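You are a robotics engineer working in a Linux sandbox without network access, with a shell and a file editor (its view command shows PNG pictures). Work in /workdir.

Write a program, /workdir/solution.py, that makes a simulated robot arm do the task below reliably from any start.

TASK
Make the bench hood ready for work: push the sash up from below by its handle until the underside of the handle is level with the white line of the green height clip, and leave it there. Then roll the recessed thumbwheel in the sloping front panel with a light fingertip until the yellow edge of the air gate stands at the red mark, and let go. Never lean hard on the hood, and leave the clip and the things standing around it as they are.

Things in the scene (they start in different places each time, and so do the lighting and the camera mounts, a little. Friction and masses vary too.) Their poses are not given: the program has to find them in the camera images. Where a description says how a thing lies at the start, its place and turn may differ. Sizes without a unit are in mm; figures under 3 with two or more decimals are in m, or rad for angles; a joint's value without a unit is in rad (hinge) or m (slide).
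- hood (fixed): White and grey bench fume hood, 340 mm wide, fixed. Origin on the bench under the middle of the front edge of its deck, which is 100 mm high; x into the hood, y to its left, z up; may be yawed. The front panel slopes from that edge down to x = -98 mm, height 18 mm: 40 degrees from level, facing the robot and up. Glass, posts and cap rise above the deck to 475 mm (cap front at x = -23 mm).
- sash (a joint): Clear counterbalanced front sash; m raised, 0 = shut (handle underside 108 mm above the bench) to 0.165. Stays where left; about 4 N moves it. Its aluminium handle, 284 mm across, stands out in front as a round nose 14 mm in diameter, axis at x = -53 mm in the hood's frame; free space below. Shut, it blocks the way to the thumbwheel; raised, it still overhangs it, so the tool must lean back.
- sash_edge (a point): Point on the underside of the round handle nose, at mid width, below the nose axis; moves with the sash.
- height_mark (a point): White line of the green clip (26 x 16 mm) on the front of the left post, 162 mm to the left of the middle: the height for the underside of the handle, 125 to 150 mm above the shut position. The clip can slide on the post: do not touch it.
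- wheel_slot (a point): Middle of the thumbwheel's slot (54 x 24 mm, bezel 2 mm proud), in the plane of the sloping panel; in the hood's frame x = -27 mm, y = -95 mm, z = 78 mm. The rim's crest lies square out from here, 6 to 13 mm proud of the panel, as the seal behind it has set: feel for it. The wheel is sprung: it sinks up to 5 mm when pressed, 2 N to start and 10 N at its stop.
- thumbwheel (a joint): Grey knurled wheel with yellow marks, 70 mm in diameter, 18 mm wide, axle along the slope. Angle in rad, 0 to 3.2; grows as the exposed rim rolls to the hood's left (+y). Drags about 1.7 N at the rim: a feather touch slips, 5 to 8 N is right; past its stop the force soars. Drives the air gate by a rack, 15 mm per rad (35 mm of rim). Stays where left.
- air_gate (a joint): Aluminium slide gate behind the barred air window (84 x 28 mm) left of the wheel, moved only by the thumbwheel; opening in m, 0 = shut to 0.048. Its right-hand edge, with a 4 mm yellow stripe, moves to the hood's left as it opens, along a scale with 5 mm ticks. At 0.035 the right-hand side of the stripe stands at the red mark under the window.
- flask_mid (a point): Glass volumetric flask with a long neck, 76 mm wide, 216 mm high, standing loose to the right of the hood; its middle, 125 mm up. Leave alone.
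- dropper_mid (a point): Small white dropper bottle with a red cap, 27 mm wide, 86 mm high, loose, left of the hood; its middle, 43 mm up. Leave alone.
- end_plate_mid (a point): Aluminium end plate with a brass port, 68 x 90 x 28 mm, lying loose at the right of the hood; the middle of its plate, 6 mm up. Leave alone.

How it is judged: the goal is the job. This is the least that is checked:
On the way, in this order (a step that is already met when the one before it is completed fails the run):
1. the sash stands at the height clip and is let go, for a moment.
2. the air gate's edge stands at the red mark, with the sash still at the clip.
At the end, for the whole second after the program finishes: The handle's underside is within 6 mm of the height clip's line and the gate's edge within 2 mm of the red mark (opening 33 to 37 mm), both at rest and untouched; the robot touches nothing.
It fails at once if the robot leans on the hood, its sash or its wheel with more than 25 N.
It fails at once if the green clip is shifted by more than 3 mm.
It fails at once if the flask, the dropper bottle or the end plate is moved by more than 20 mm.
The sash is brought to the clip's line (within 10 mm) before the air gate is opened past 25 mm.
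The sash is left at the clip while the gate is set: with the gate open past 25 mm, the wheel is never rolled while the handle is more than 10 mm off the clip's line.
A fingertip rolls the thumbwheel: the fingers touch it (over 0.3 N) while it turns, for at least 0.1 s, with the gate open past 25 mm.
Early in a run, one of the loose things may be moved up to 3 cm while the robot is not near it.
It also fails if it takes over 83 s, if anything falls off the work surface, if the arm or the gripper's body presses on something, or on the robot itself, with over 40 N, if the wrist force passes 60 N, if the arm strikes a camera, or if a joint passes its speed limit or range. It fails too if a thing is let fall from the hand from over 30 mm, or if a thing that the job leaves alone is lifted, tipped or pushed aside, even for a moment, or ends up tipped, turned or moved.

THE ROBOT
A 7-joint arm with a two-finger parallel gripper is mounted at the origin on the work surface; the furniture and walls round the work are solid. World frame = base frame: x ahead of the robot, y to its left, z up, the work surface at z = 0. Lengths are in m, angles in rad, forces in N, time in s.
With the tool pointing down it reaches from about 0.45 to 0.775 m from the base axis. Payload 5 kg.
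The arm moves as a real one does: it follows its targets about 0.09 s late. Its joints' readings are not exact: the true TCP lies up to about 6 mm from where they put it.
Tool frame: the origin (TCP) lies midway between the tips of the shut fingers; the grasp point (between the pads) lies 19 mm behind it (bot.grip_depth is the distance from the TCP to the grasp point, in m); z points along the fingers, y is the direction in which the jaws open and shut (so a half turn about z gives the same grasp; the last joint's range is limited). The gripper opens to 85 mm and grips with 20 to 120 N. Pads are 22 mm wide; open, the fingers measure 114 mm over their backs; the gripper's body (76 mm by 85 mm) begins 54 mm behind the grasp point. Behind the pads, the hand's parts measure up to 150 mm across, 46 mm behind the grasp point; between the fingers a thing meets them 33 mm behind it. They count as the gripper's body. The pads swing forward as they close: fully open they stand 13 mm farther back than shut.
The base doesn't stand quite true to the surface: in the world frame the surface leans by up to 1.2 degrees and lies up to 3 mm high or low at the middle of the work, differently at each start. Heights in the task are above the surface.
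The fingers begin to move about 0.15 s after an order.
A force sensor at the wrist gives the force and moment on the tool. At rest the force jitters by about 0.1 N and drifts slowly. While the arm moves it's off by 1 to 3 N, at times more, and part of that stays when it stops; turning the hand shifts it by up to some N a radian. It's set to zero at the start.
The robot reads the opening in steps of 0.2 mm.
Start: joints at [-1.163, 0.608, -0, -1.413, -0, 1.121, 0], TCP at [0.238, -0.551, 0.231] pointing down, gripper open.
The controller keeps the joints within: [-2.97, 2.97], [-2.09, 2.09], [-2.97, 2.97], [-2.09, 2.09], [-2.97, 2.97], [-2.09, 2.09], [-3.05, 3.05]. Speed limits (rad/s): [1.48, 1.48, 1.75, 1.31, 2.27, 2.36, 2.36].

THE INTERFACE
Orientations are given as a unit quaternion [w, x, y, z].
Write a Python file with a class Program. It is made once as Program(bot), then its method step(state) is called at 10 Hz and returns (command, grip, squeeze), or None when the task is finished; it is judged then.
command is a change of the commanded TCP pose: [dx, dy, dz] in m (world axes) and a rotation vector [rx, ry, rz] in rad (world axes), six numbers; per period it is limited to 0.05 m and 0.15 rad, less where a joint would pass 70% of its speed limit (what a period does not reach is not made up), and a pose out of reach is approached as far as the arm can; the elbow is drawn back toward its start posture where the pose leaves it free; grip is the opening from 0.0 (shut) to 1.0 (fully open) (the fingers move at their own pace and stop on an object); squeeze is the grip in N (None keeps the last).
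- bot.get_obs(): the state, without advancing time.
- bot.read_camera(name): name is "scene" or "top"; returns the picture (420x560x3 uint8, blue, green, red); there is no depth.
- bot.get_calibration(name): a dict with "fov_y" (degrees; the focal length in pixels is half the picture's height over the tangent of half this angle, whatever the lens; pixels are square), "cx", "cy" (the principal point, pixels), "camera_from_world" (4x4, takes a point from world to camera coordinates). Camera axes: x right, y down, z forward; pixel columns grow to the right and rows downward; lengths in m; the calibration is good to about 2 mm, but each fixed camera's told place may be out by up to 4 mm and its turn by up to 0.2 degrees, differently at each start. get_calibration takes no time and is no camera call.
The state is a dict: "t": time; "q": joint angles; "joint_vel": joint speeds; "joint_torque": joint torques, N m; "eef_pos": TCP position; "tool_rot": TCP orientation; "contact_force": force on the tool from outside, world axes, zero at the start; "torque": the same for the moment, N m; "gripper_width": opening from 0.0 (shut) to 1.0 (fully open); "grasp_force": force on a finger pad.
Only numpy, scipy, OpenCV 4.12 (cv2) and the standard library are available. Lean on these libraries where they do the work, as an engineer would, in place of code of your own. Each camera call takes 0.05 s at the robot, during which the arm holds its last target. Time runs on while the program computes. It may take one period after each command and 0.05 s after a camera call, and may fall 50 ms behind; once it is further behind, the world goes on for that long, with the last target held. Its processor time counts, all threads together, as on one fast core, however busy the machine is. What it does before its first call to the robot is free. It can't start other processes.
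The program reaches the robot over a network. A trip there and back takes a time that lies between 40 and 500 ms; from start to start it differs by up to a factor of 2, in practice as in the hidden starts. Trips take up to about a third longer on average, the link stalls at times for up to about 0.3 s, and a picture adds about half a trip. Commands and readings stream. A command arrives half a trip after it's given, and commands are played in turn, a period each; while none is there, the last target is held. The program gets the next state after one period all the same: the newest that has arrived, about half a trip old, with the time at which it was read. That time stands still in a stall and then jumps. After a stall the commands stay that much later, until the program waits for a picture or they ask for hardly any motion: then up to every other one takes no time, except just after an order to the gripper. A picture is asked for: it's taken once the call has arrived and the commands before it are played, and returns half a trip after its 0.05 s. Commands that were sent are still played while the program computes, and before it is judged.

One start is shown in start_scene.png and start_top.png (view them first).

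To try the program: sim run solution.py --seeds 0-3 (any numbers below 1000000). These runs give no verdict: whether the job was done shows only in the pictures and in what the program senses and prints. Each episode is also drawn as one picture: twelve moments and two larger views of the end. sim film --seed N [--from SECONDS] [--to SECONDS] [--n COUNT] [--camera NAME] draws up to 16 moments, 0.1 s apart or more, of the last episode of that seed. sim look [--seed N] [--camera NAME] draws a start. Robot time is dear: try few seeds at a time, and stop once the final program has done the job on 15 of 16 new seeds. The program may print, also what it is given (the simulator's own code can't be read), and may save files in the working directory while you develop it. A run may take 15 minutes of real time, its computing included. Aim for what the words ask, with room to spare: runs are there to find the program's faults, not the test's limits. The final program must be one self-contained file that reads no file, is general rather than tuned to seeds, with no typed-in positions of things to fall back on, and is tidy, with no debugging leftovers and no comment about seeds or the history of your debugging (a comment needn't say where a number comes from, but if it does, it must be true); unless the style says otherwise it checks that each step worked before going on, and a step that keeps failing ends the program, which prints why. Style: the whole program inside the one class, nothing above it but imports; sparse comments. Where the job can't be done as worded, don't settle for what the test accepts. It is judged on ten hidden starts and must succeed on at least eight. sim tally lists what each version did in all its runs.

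View /workdir/start_scene.png

View /workdir/start_top.png

```bash
cd /workdir; ls -la; sim --help; sim run --help; sim look --help; sim film --help; nproc; python3 -c "import cv2,scipy;print(cv2.__version__,scipy.__version__)"
```

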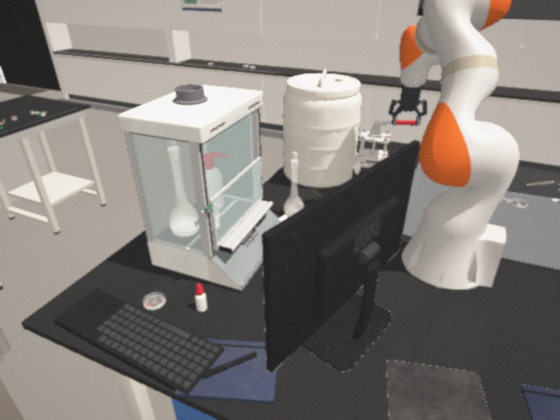

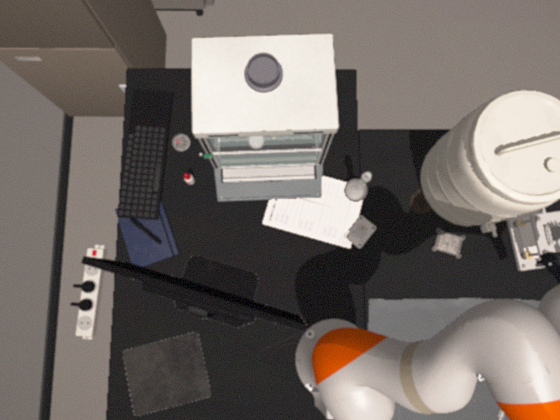

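```text
total 728
drwxr-xr-x  3 agent agent   4096 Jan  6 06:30 .
drwxr-xr-x 23 root  root    4096 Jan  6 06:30 ..
drwxr-xr-x  2 agent agent   4096 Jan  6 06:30 pics
-rw-r--r--  1 agent agent 335074 Jan  1  1970 start_scene.png
-rw-r--r--  1 agent agent 395022 Jan  1  1970 start_top.png
usage: sim [-h] {run,look,film,tally} ...

positional arguments:
  {run,look,film,tally}

options:
  -h, --help            show this help message and exit
usage: sim run [-h] [--seeds SEEDS] [--film] program

positional arguments:
  program

options:
  -h, --help     show this help message and exit
  --seeds SEEDS
  --film
usage: sim look [-h] [--seed SEED] [--camera CAMERA]

options:
  -h, --help       show this help message and exit
  --seed SEED
  --camera CAMERA
usage: sim film [-h] [--seed SEED] [--from START] [--to STOP] [--n N]
                [--camera CAMERA]

options:
  -h, --help       show this help message and exit
  --seed SEED
  --from START
  --to STOP
  --n N
  --camera CAMERA
4
4.12.0 1.16.1
```

```bash
cd /workdir; for s in 0 1 2 3; do sim look --seed $s; done; ls pics; sim tally
```

```text
picture: /workdir/pics/look_1.png
picture: /workdir/pics/look_2.png
picture: /workdir/pics/look_3.png
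picture: /workdir/pics/look_4.png
look_1.png
look_2.png
look_3.png
look_4.png
no runs yet
```

```bash
cd /workdir; python3 -c "
import cv2,numpy as np
ims=[cv2.imread(f'pics/look_{i}.png') for i in range(1,5)]
print([i.shape for i in ims])
cv2.imwrite('m.png',np.vstack(ims) if ims[0].shape[1]>700 else np.vstack([np.hstack(ims[:2]),np.hstack(ims[2:])]))
"
```

View /workdir/m.png

```text
[(420, 560, 3), (420, 560, 3), (420, 560, 3), (420, 560, 3)]
```

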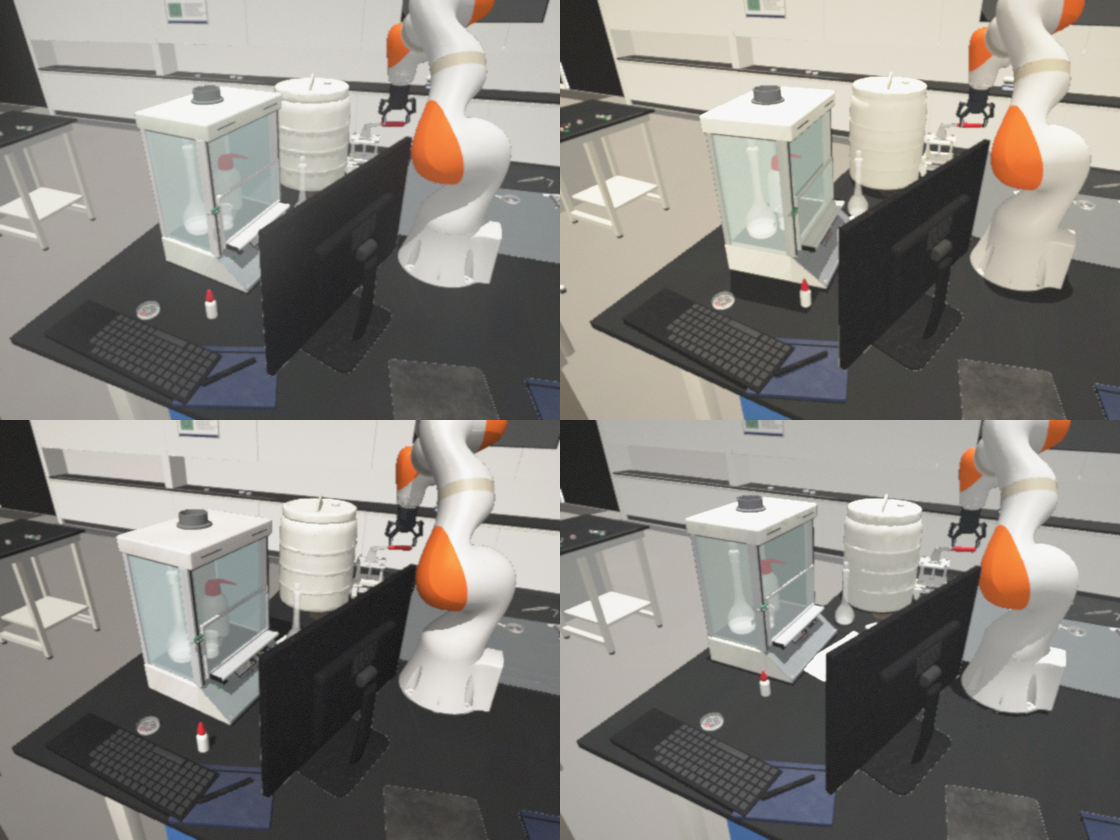

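```bash
cd /workdir; mkdir -p d; cat > probe.py <<'E'
import numpy as np, cv2, pickle, time, glob
class Program:
    def __init__(s, bot):
        s.bot=bot
    def step(s, st):
        b=s.bot
        n=len(glob.glob('/workdir/d/p*.pkl'))
        d=dict(st=st,cal={c:b.get_calibration(c) for c in('scene','top')},im={c:[b.read_camera(c) for _ in range(2)] for c in('scene','top')})
        d['st2']=b.get_obs()
        pickle.dump(d,open('/workdir/d/p_%d.pkl'%int(abs(d['cal']['top']['camera_from_world'][0][3])*1e6),'wb'))
        print(st,d['cal'],d['st2']['t'],b.grip_depth, [a for a in dir(b) if a[0]!='_'])
        return None
E
sim run probe.py --seeds 0-0; ls d pics
```

```text
seed 0: ran (2.58 s)
  peaks (forces smoothed over 0.04 s; joint_speed as a share of its limit): {'wrist_N': 0.03, 'joint_speed': 0.0}
  printed:
    {'t': 0.0, 'q': array([-1.16300137e+00,  6.07799336e-01,  2.88847563e-06, -1.41319918e+00,
           -1.45471706e-08,  1.12059614e+00,  2.93621592e-06]), 'joint_vel': array([-0.00323949, -0.00125842, -0.00266148,  0.00036904,  0.00154084,
            0.00604144,  0.00047599]), 'joint_torque': array([-2.25158966e-01, -5.81495545e+01, -5.99833197e-01,  2.39965445e+01,
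           -6.55726872e-01, -2.51885943e-02,  6.21847018e-03]), 'eef_pos': array([ 0.23794887, -0.55078799,  0.23132179]), 'tool_rot': array([-1.23452492e-06,  8.35639144e-01, -5.49278819e-01, -3.88544670e-07]), 'contact_force': array([0., 0., 0.]), 'torque': array([-0.00446669, -0.00288922, -0.00671861]), 'grasp_force': 0.0, 'gripper_width': 1.0009953161592504} {'scene': {'fov_y': 56.37529037570862, 'cx': 280.86881464838956, 'cy': 212.63386017347662, 'camera_from_world': array([[-0.9258573 , -0.37702577, -0.02529471,  0.47890634],
           [-0.17247001,  0.48119498, -0.85947977,  0.14682118],
           [ 0.33621771, -0.79139305, -0.51054353,  1.20595953],
           [ 0.        ,  0.        ,  0.        ,  1.        ]])}, 'top': {'fov_y': 49.562237663006215, 'cx': 283.3725583752192, 'cy': 204.5684032474792, 'camera_from_world': array([[ 0.00400825, -0.99995517, -0.00857888,  0.17463603],
           [-0.98334542, -0.00238256, -0.18173088,  0.5078761 ],
           [ 0.1817023 ,  0.00916443, -0.98331088,  1.38754309],
           [ 0.        ,  0.        ,  0.        ,  1.        ]])}} 1.1917 0.0187 ['PlanningError', 'get_calibration', 'get_obs', 'grip_depth', 'read_camera']
1 run
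d:
p_174636.pkl

pics:
look_1.png
look_2.png
look_3.png
look_4.png
```

```bash
cd /workdir; sed -i 's/print(st.*/print(d["cal"]["top"]["camera_from_world"][0][3], d["st2"]["t"])/' probe.py; sim run probe.py --seeds 1-11 | grep -v peaks; ls -tr d pics
```

```text
seed 1: ran (2.39 s, 0.15 s of it while the program computed)
  printed:
    0.16524646380841687 1.0333
seed 2: ran (2.48 s, 0.19 s of it while the program computed)
  printed:
    0.1788396909215192 1.1
seed 3: ran (2.53 s, 0.09 s of it while the program computed)
  printed:
    0.1724318531051864 1.1583
seed 4: ran (2.36 s, 0.09 s of it while the program computed)
  printed:
    0.16890614083040245 0.9917
seed 5: ran (2.68 s, 0.09 s of it while the program computed)
  printed:
    0.17005215821054429 1.2917
seed 6: ran (2.63 s, 0.1 s of it while the program computed)
  printed:
    0.14510353436357287 1.2583
seed 7: ran (2.39 s, 0.07 s of it while the program computed)
  printed:
    0.14590680690854993 1.025
seed 8: ran (2.76 s, 0.13 s of it while the program computed)
  printed:
    0.167005548001213 1.3583
seed 9: ran (2.28 s, 0.08 s of it while the program computed)
  printed:
    0.17599852604884425 0.8333
seed 10: ran (2.73 s, 0.11 s of it while the program computed)
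  printed:
    0.15511037886585102 1.2917
seed 11: ran (2.34 s, 0.09 s of it while the program computed)
  printed:
    0.15830962180868993 0.8917
11 run
pics:
look_1.png
look_2.png
look_3.png
look_4.png

d:
p_174636.pkl
p_165246.pkl
p_168906.pkl
p_178839.pkl
p_172431.pkl
p_170052.pkl
p_145906.pkl
p_145103.pkl
p_167005.pkl
p_175998.pkl
p_155110.pkl
p_158309.pkl
```

```bash
cd /workdir; i=0; for n in 174636 165246 178839 172431 168906 170052 145103 145906 167005 175998 155110 158309; do mv d/p_$n.pkl d/s$i.pkl; i=$((i+1)); done
cat > mont.py <<'E'
import pickle,cv2,numpy as np
D=[pickle.load(open(f'd/s{i}.pkl','rb')) for i in range(12)]
for d in D:
    for c in('scene','top'):
        k=d['cal'][c];T=np.linalg.inv(k['camera_from_world']);print(c,T[:3,3].round(3),round(k['fov_y'],2),round(k['cx'],1),round(k['cy'],1),end=' | ')
    print()
def m(c,x0,y0,x1,y1,z,idx,nc):
    I=[cv2.resize(D[i]['im'][c][0][y0:y1,x0:x1],None,fx=z,fy=z,interpolation=cv2.INTER_CUBIC) for i in idx]
    return np.vstack([np.hstack(I[j:j+nc]) for j in range(0,len(I),nc)])
cv2.imwrite('m1.png',m('top',140,0,400,260,2,range(12),4))
cv2.imwrite('m2.png',m('scene',100,70,340,330,2,range(12),4))
E
python3 mont.py
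```

View /workdir/m1.png

View /workdir/m2.png

```text
scene [0.063 1.064 0.754] 56.38 280.9 212.6 | top [0.247 0.163 1.458] 49.56 283.4 204.6 | 
scene [0.091 1.091 0.751] 56.38 280.9 212.6 | top [0.272 0.17  1.456] 49.56 283.4 204.6 | 
scene [0.056 1.06  0.762] 56.38 280.9 212.6 | top [0.228 0.141 1.477] 49.56 283.4 204.6 | 
scene [0.053 1.078 0.75 ] 56.38 280.9 212.6 | top [0.219 0.152 1.467] 49.56 283.4 204.6 | 
scene [0.084 1.096 0.77 ] 56.38 280.9 212.6 | top [0.267 0.172 1.455] 49.56 283.4 204.6 | 
scene [0.069 1.086 0.758] 56.38 280.9 212.6 | top [0.224 0.142 1.478] 49.56 283.4 204.6 | 
scene [0.091 1.096 0.778] 56.38 280.9 212.6 | top [0.254 0.143 1.484] 49.56 283.4 204.6 | 
scene [0.043 1.066 0.751] 56.38 280.9 212.6 | top [0.237 0.154 1.448] 49.56 283.4 204.6 | 
scene [0.052 1.092 0.764] 56.38 280.9 212.6 | top [0.233 0.177 1.471] 49.56 283.4 204.6 | 
scene [0.071 1.109 0.741] 56.38 280.9 212.6 | top [0.24  0.172 1.478] 49.56 283.4 204.6 | 
scene [0.06  1.086 0.755] 56.38 280.9 212.6 | top [0.257 0.153 1.487] 49.56 283.4 204.6 | 
scene [0.045 1.101 0.751] 56.38 280.9 212.6 | top [0.215 0.175 1.445] 49.56 283.4 204.6 |
```

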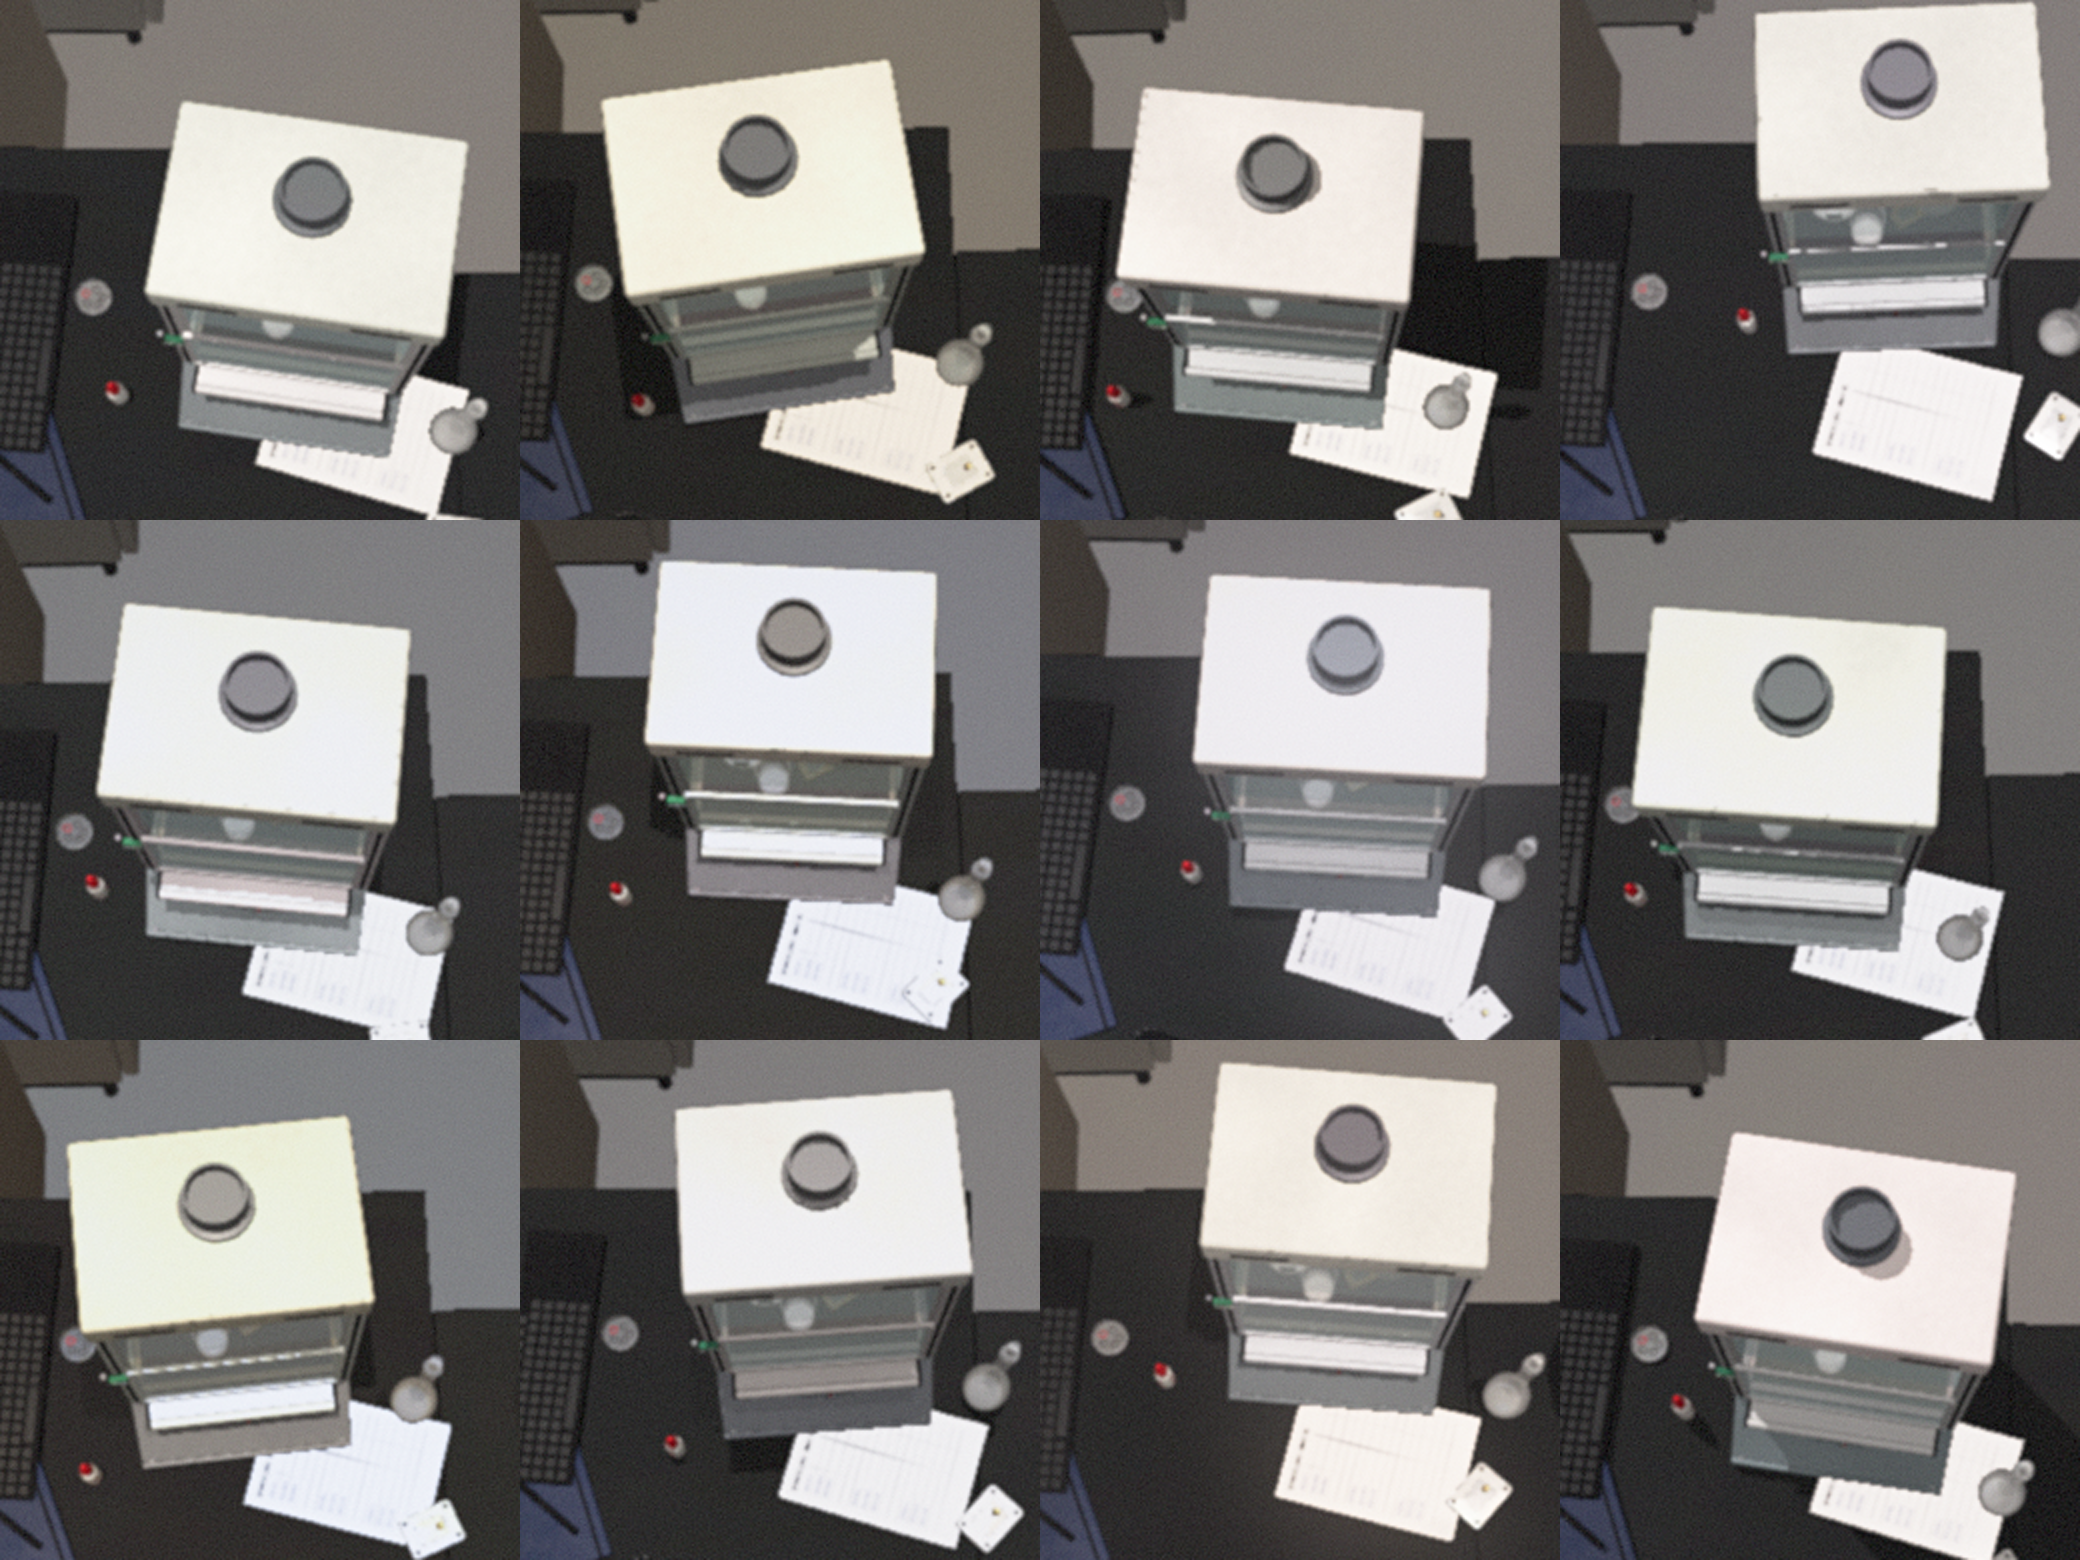

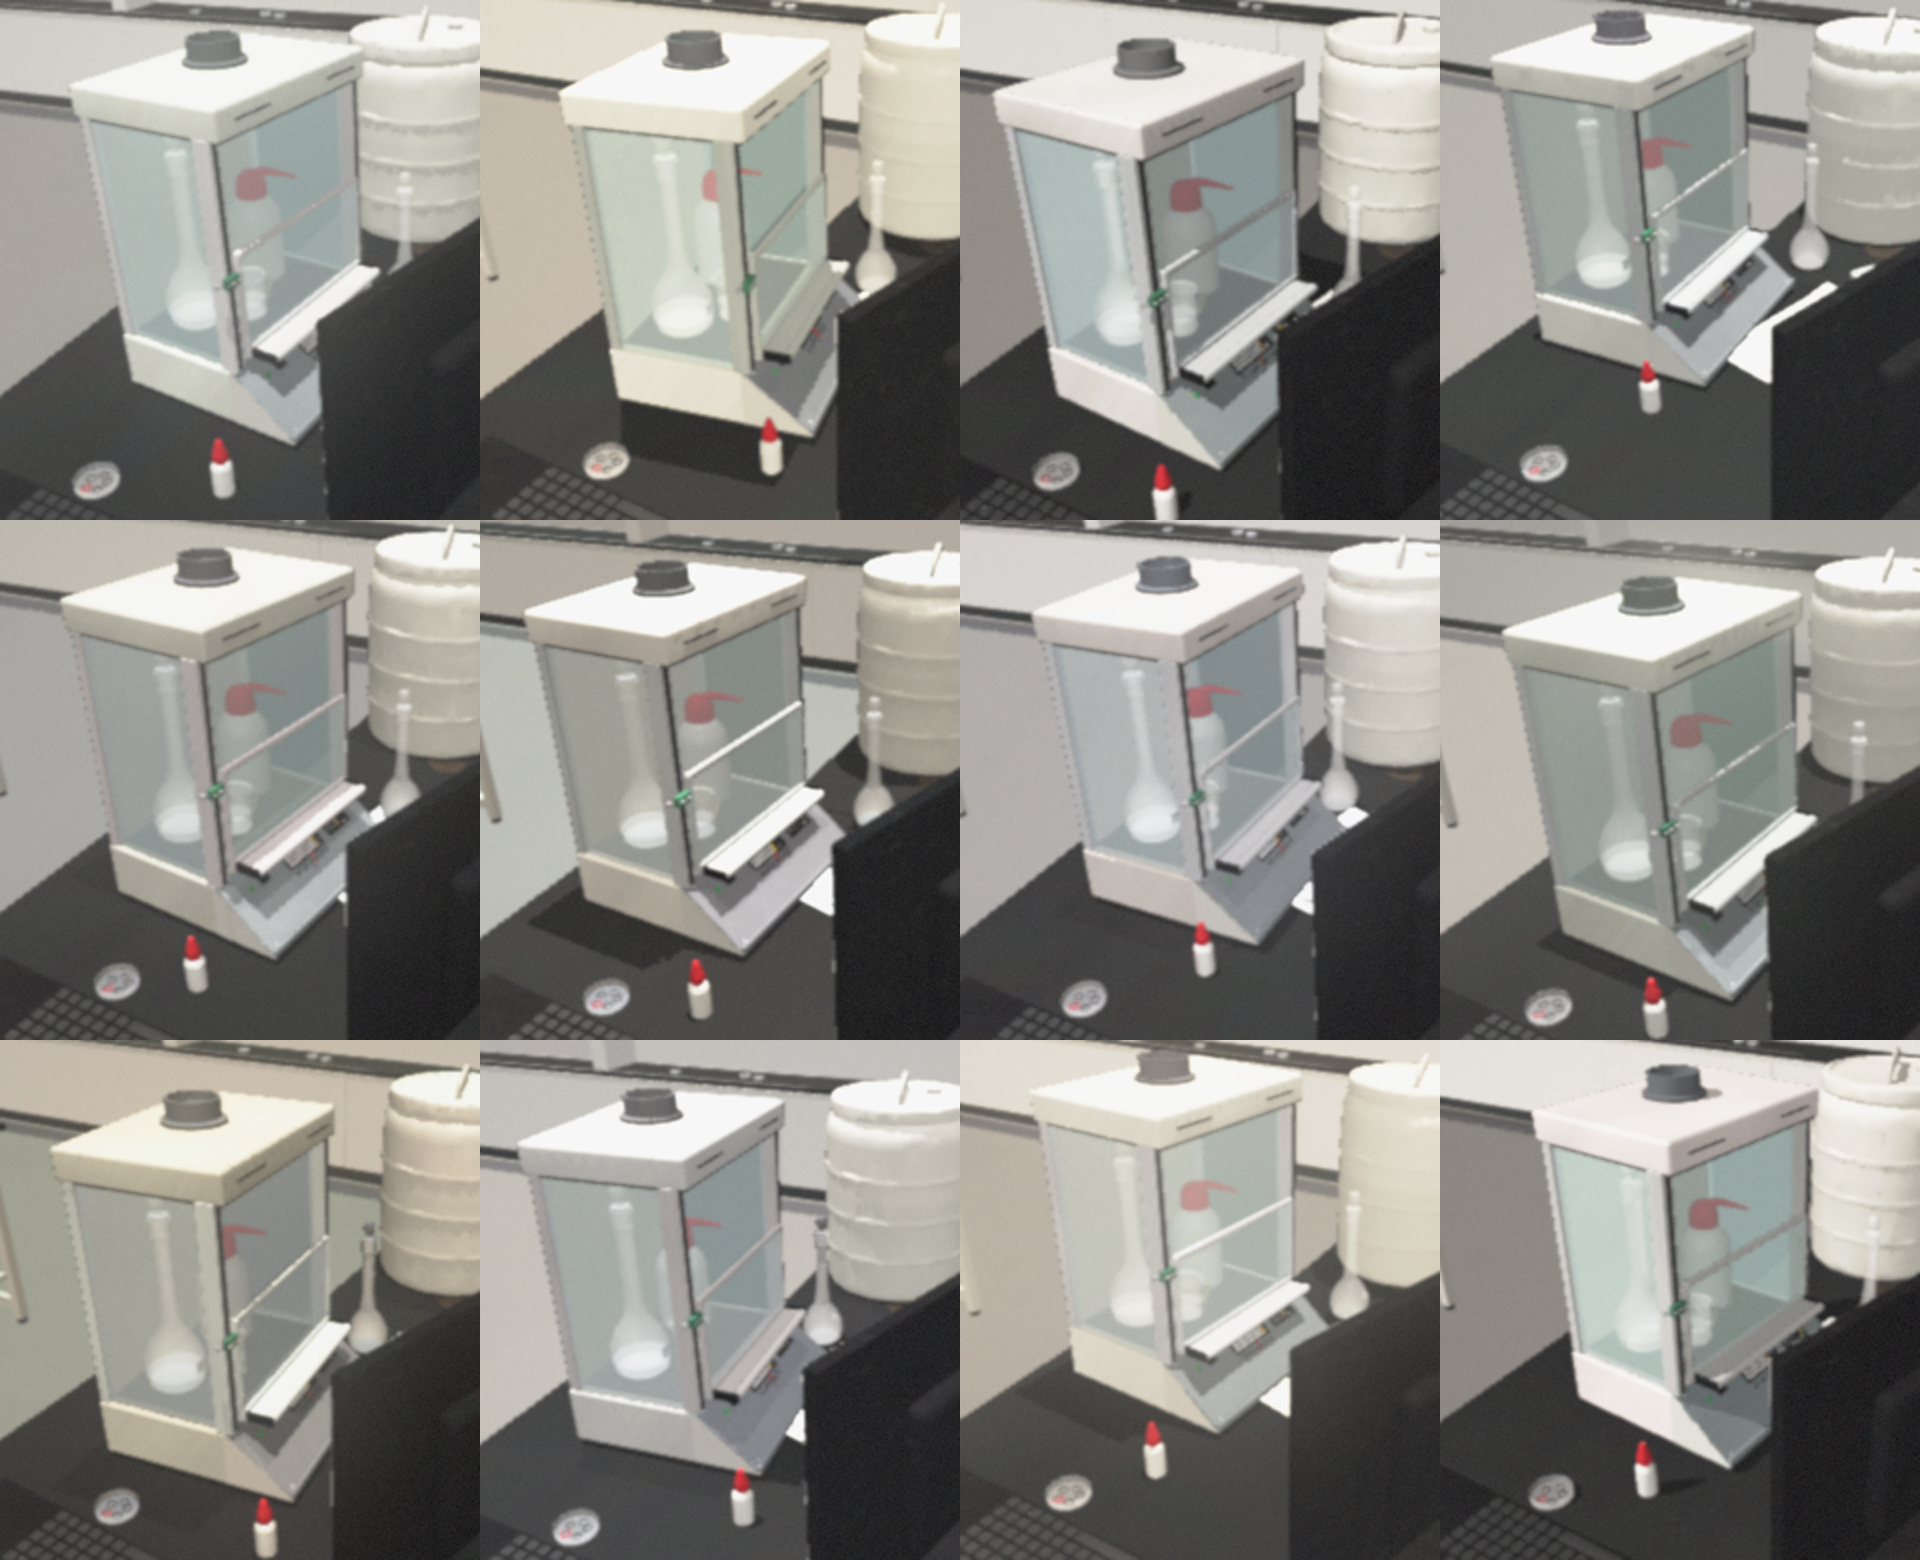

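```bash
cd /workdir; cat > z.py <<'E'
import pickle,cv2,numpy as np
def L(i): return pickle.load(open(f'd/s{i}.pkl','rb'))
def Z(i,c,x0,y0,w,h,z,it=cv2.INTER_CUBIC):
    im=np.mean(L(i)['im'][c],0).astype(np.uint8)
    return cv2.resize(im[y0:y0+h,x0:x0+w],None,fx=z,fy=z,interpolation=it)
if __name__=='__main__':
    cv2.imwrite('m1.png',np.hstack([Z(5,'scene',110,80,170,220,6),Z(5,'top',190,10,170,220,6)]))
    cv2.imwrite('m2.png',np.vstack([np.hstack([Z(i,'scene',x-25,y-20,50,40,10,cv2.INTER_NEAREST) for i,x,y in r]) for r in [[(0,215,211),(1,234,212),(2,198,218),(3,203,187)],[(4,207,205),(5,201,208),(6,218,208),(7,213,224)],[(8,215,220),(9,207,210),(10,203,187),(11,219,204)]]]))
    d=L(0); print([np.std(d['im'][c][0].astype(float)-d['im'][c][1])/1.41 for c in d['im']])
E
python3 z.py
```

View /workdir/m1.png

View /workdir/m2.png

```text
[np.float64(1.3836599105461902), np.float64(2.970622391455515)]
```

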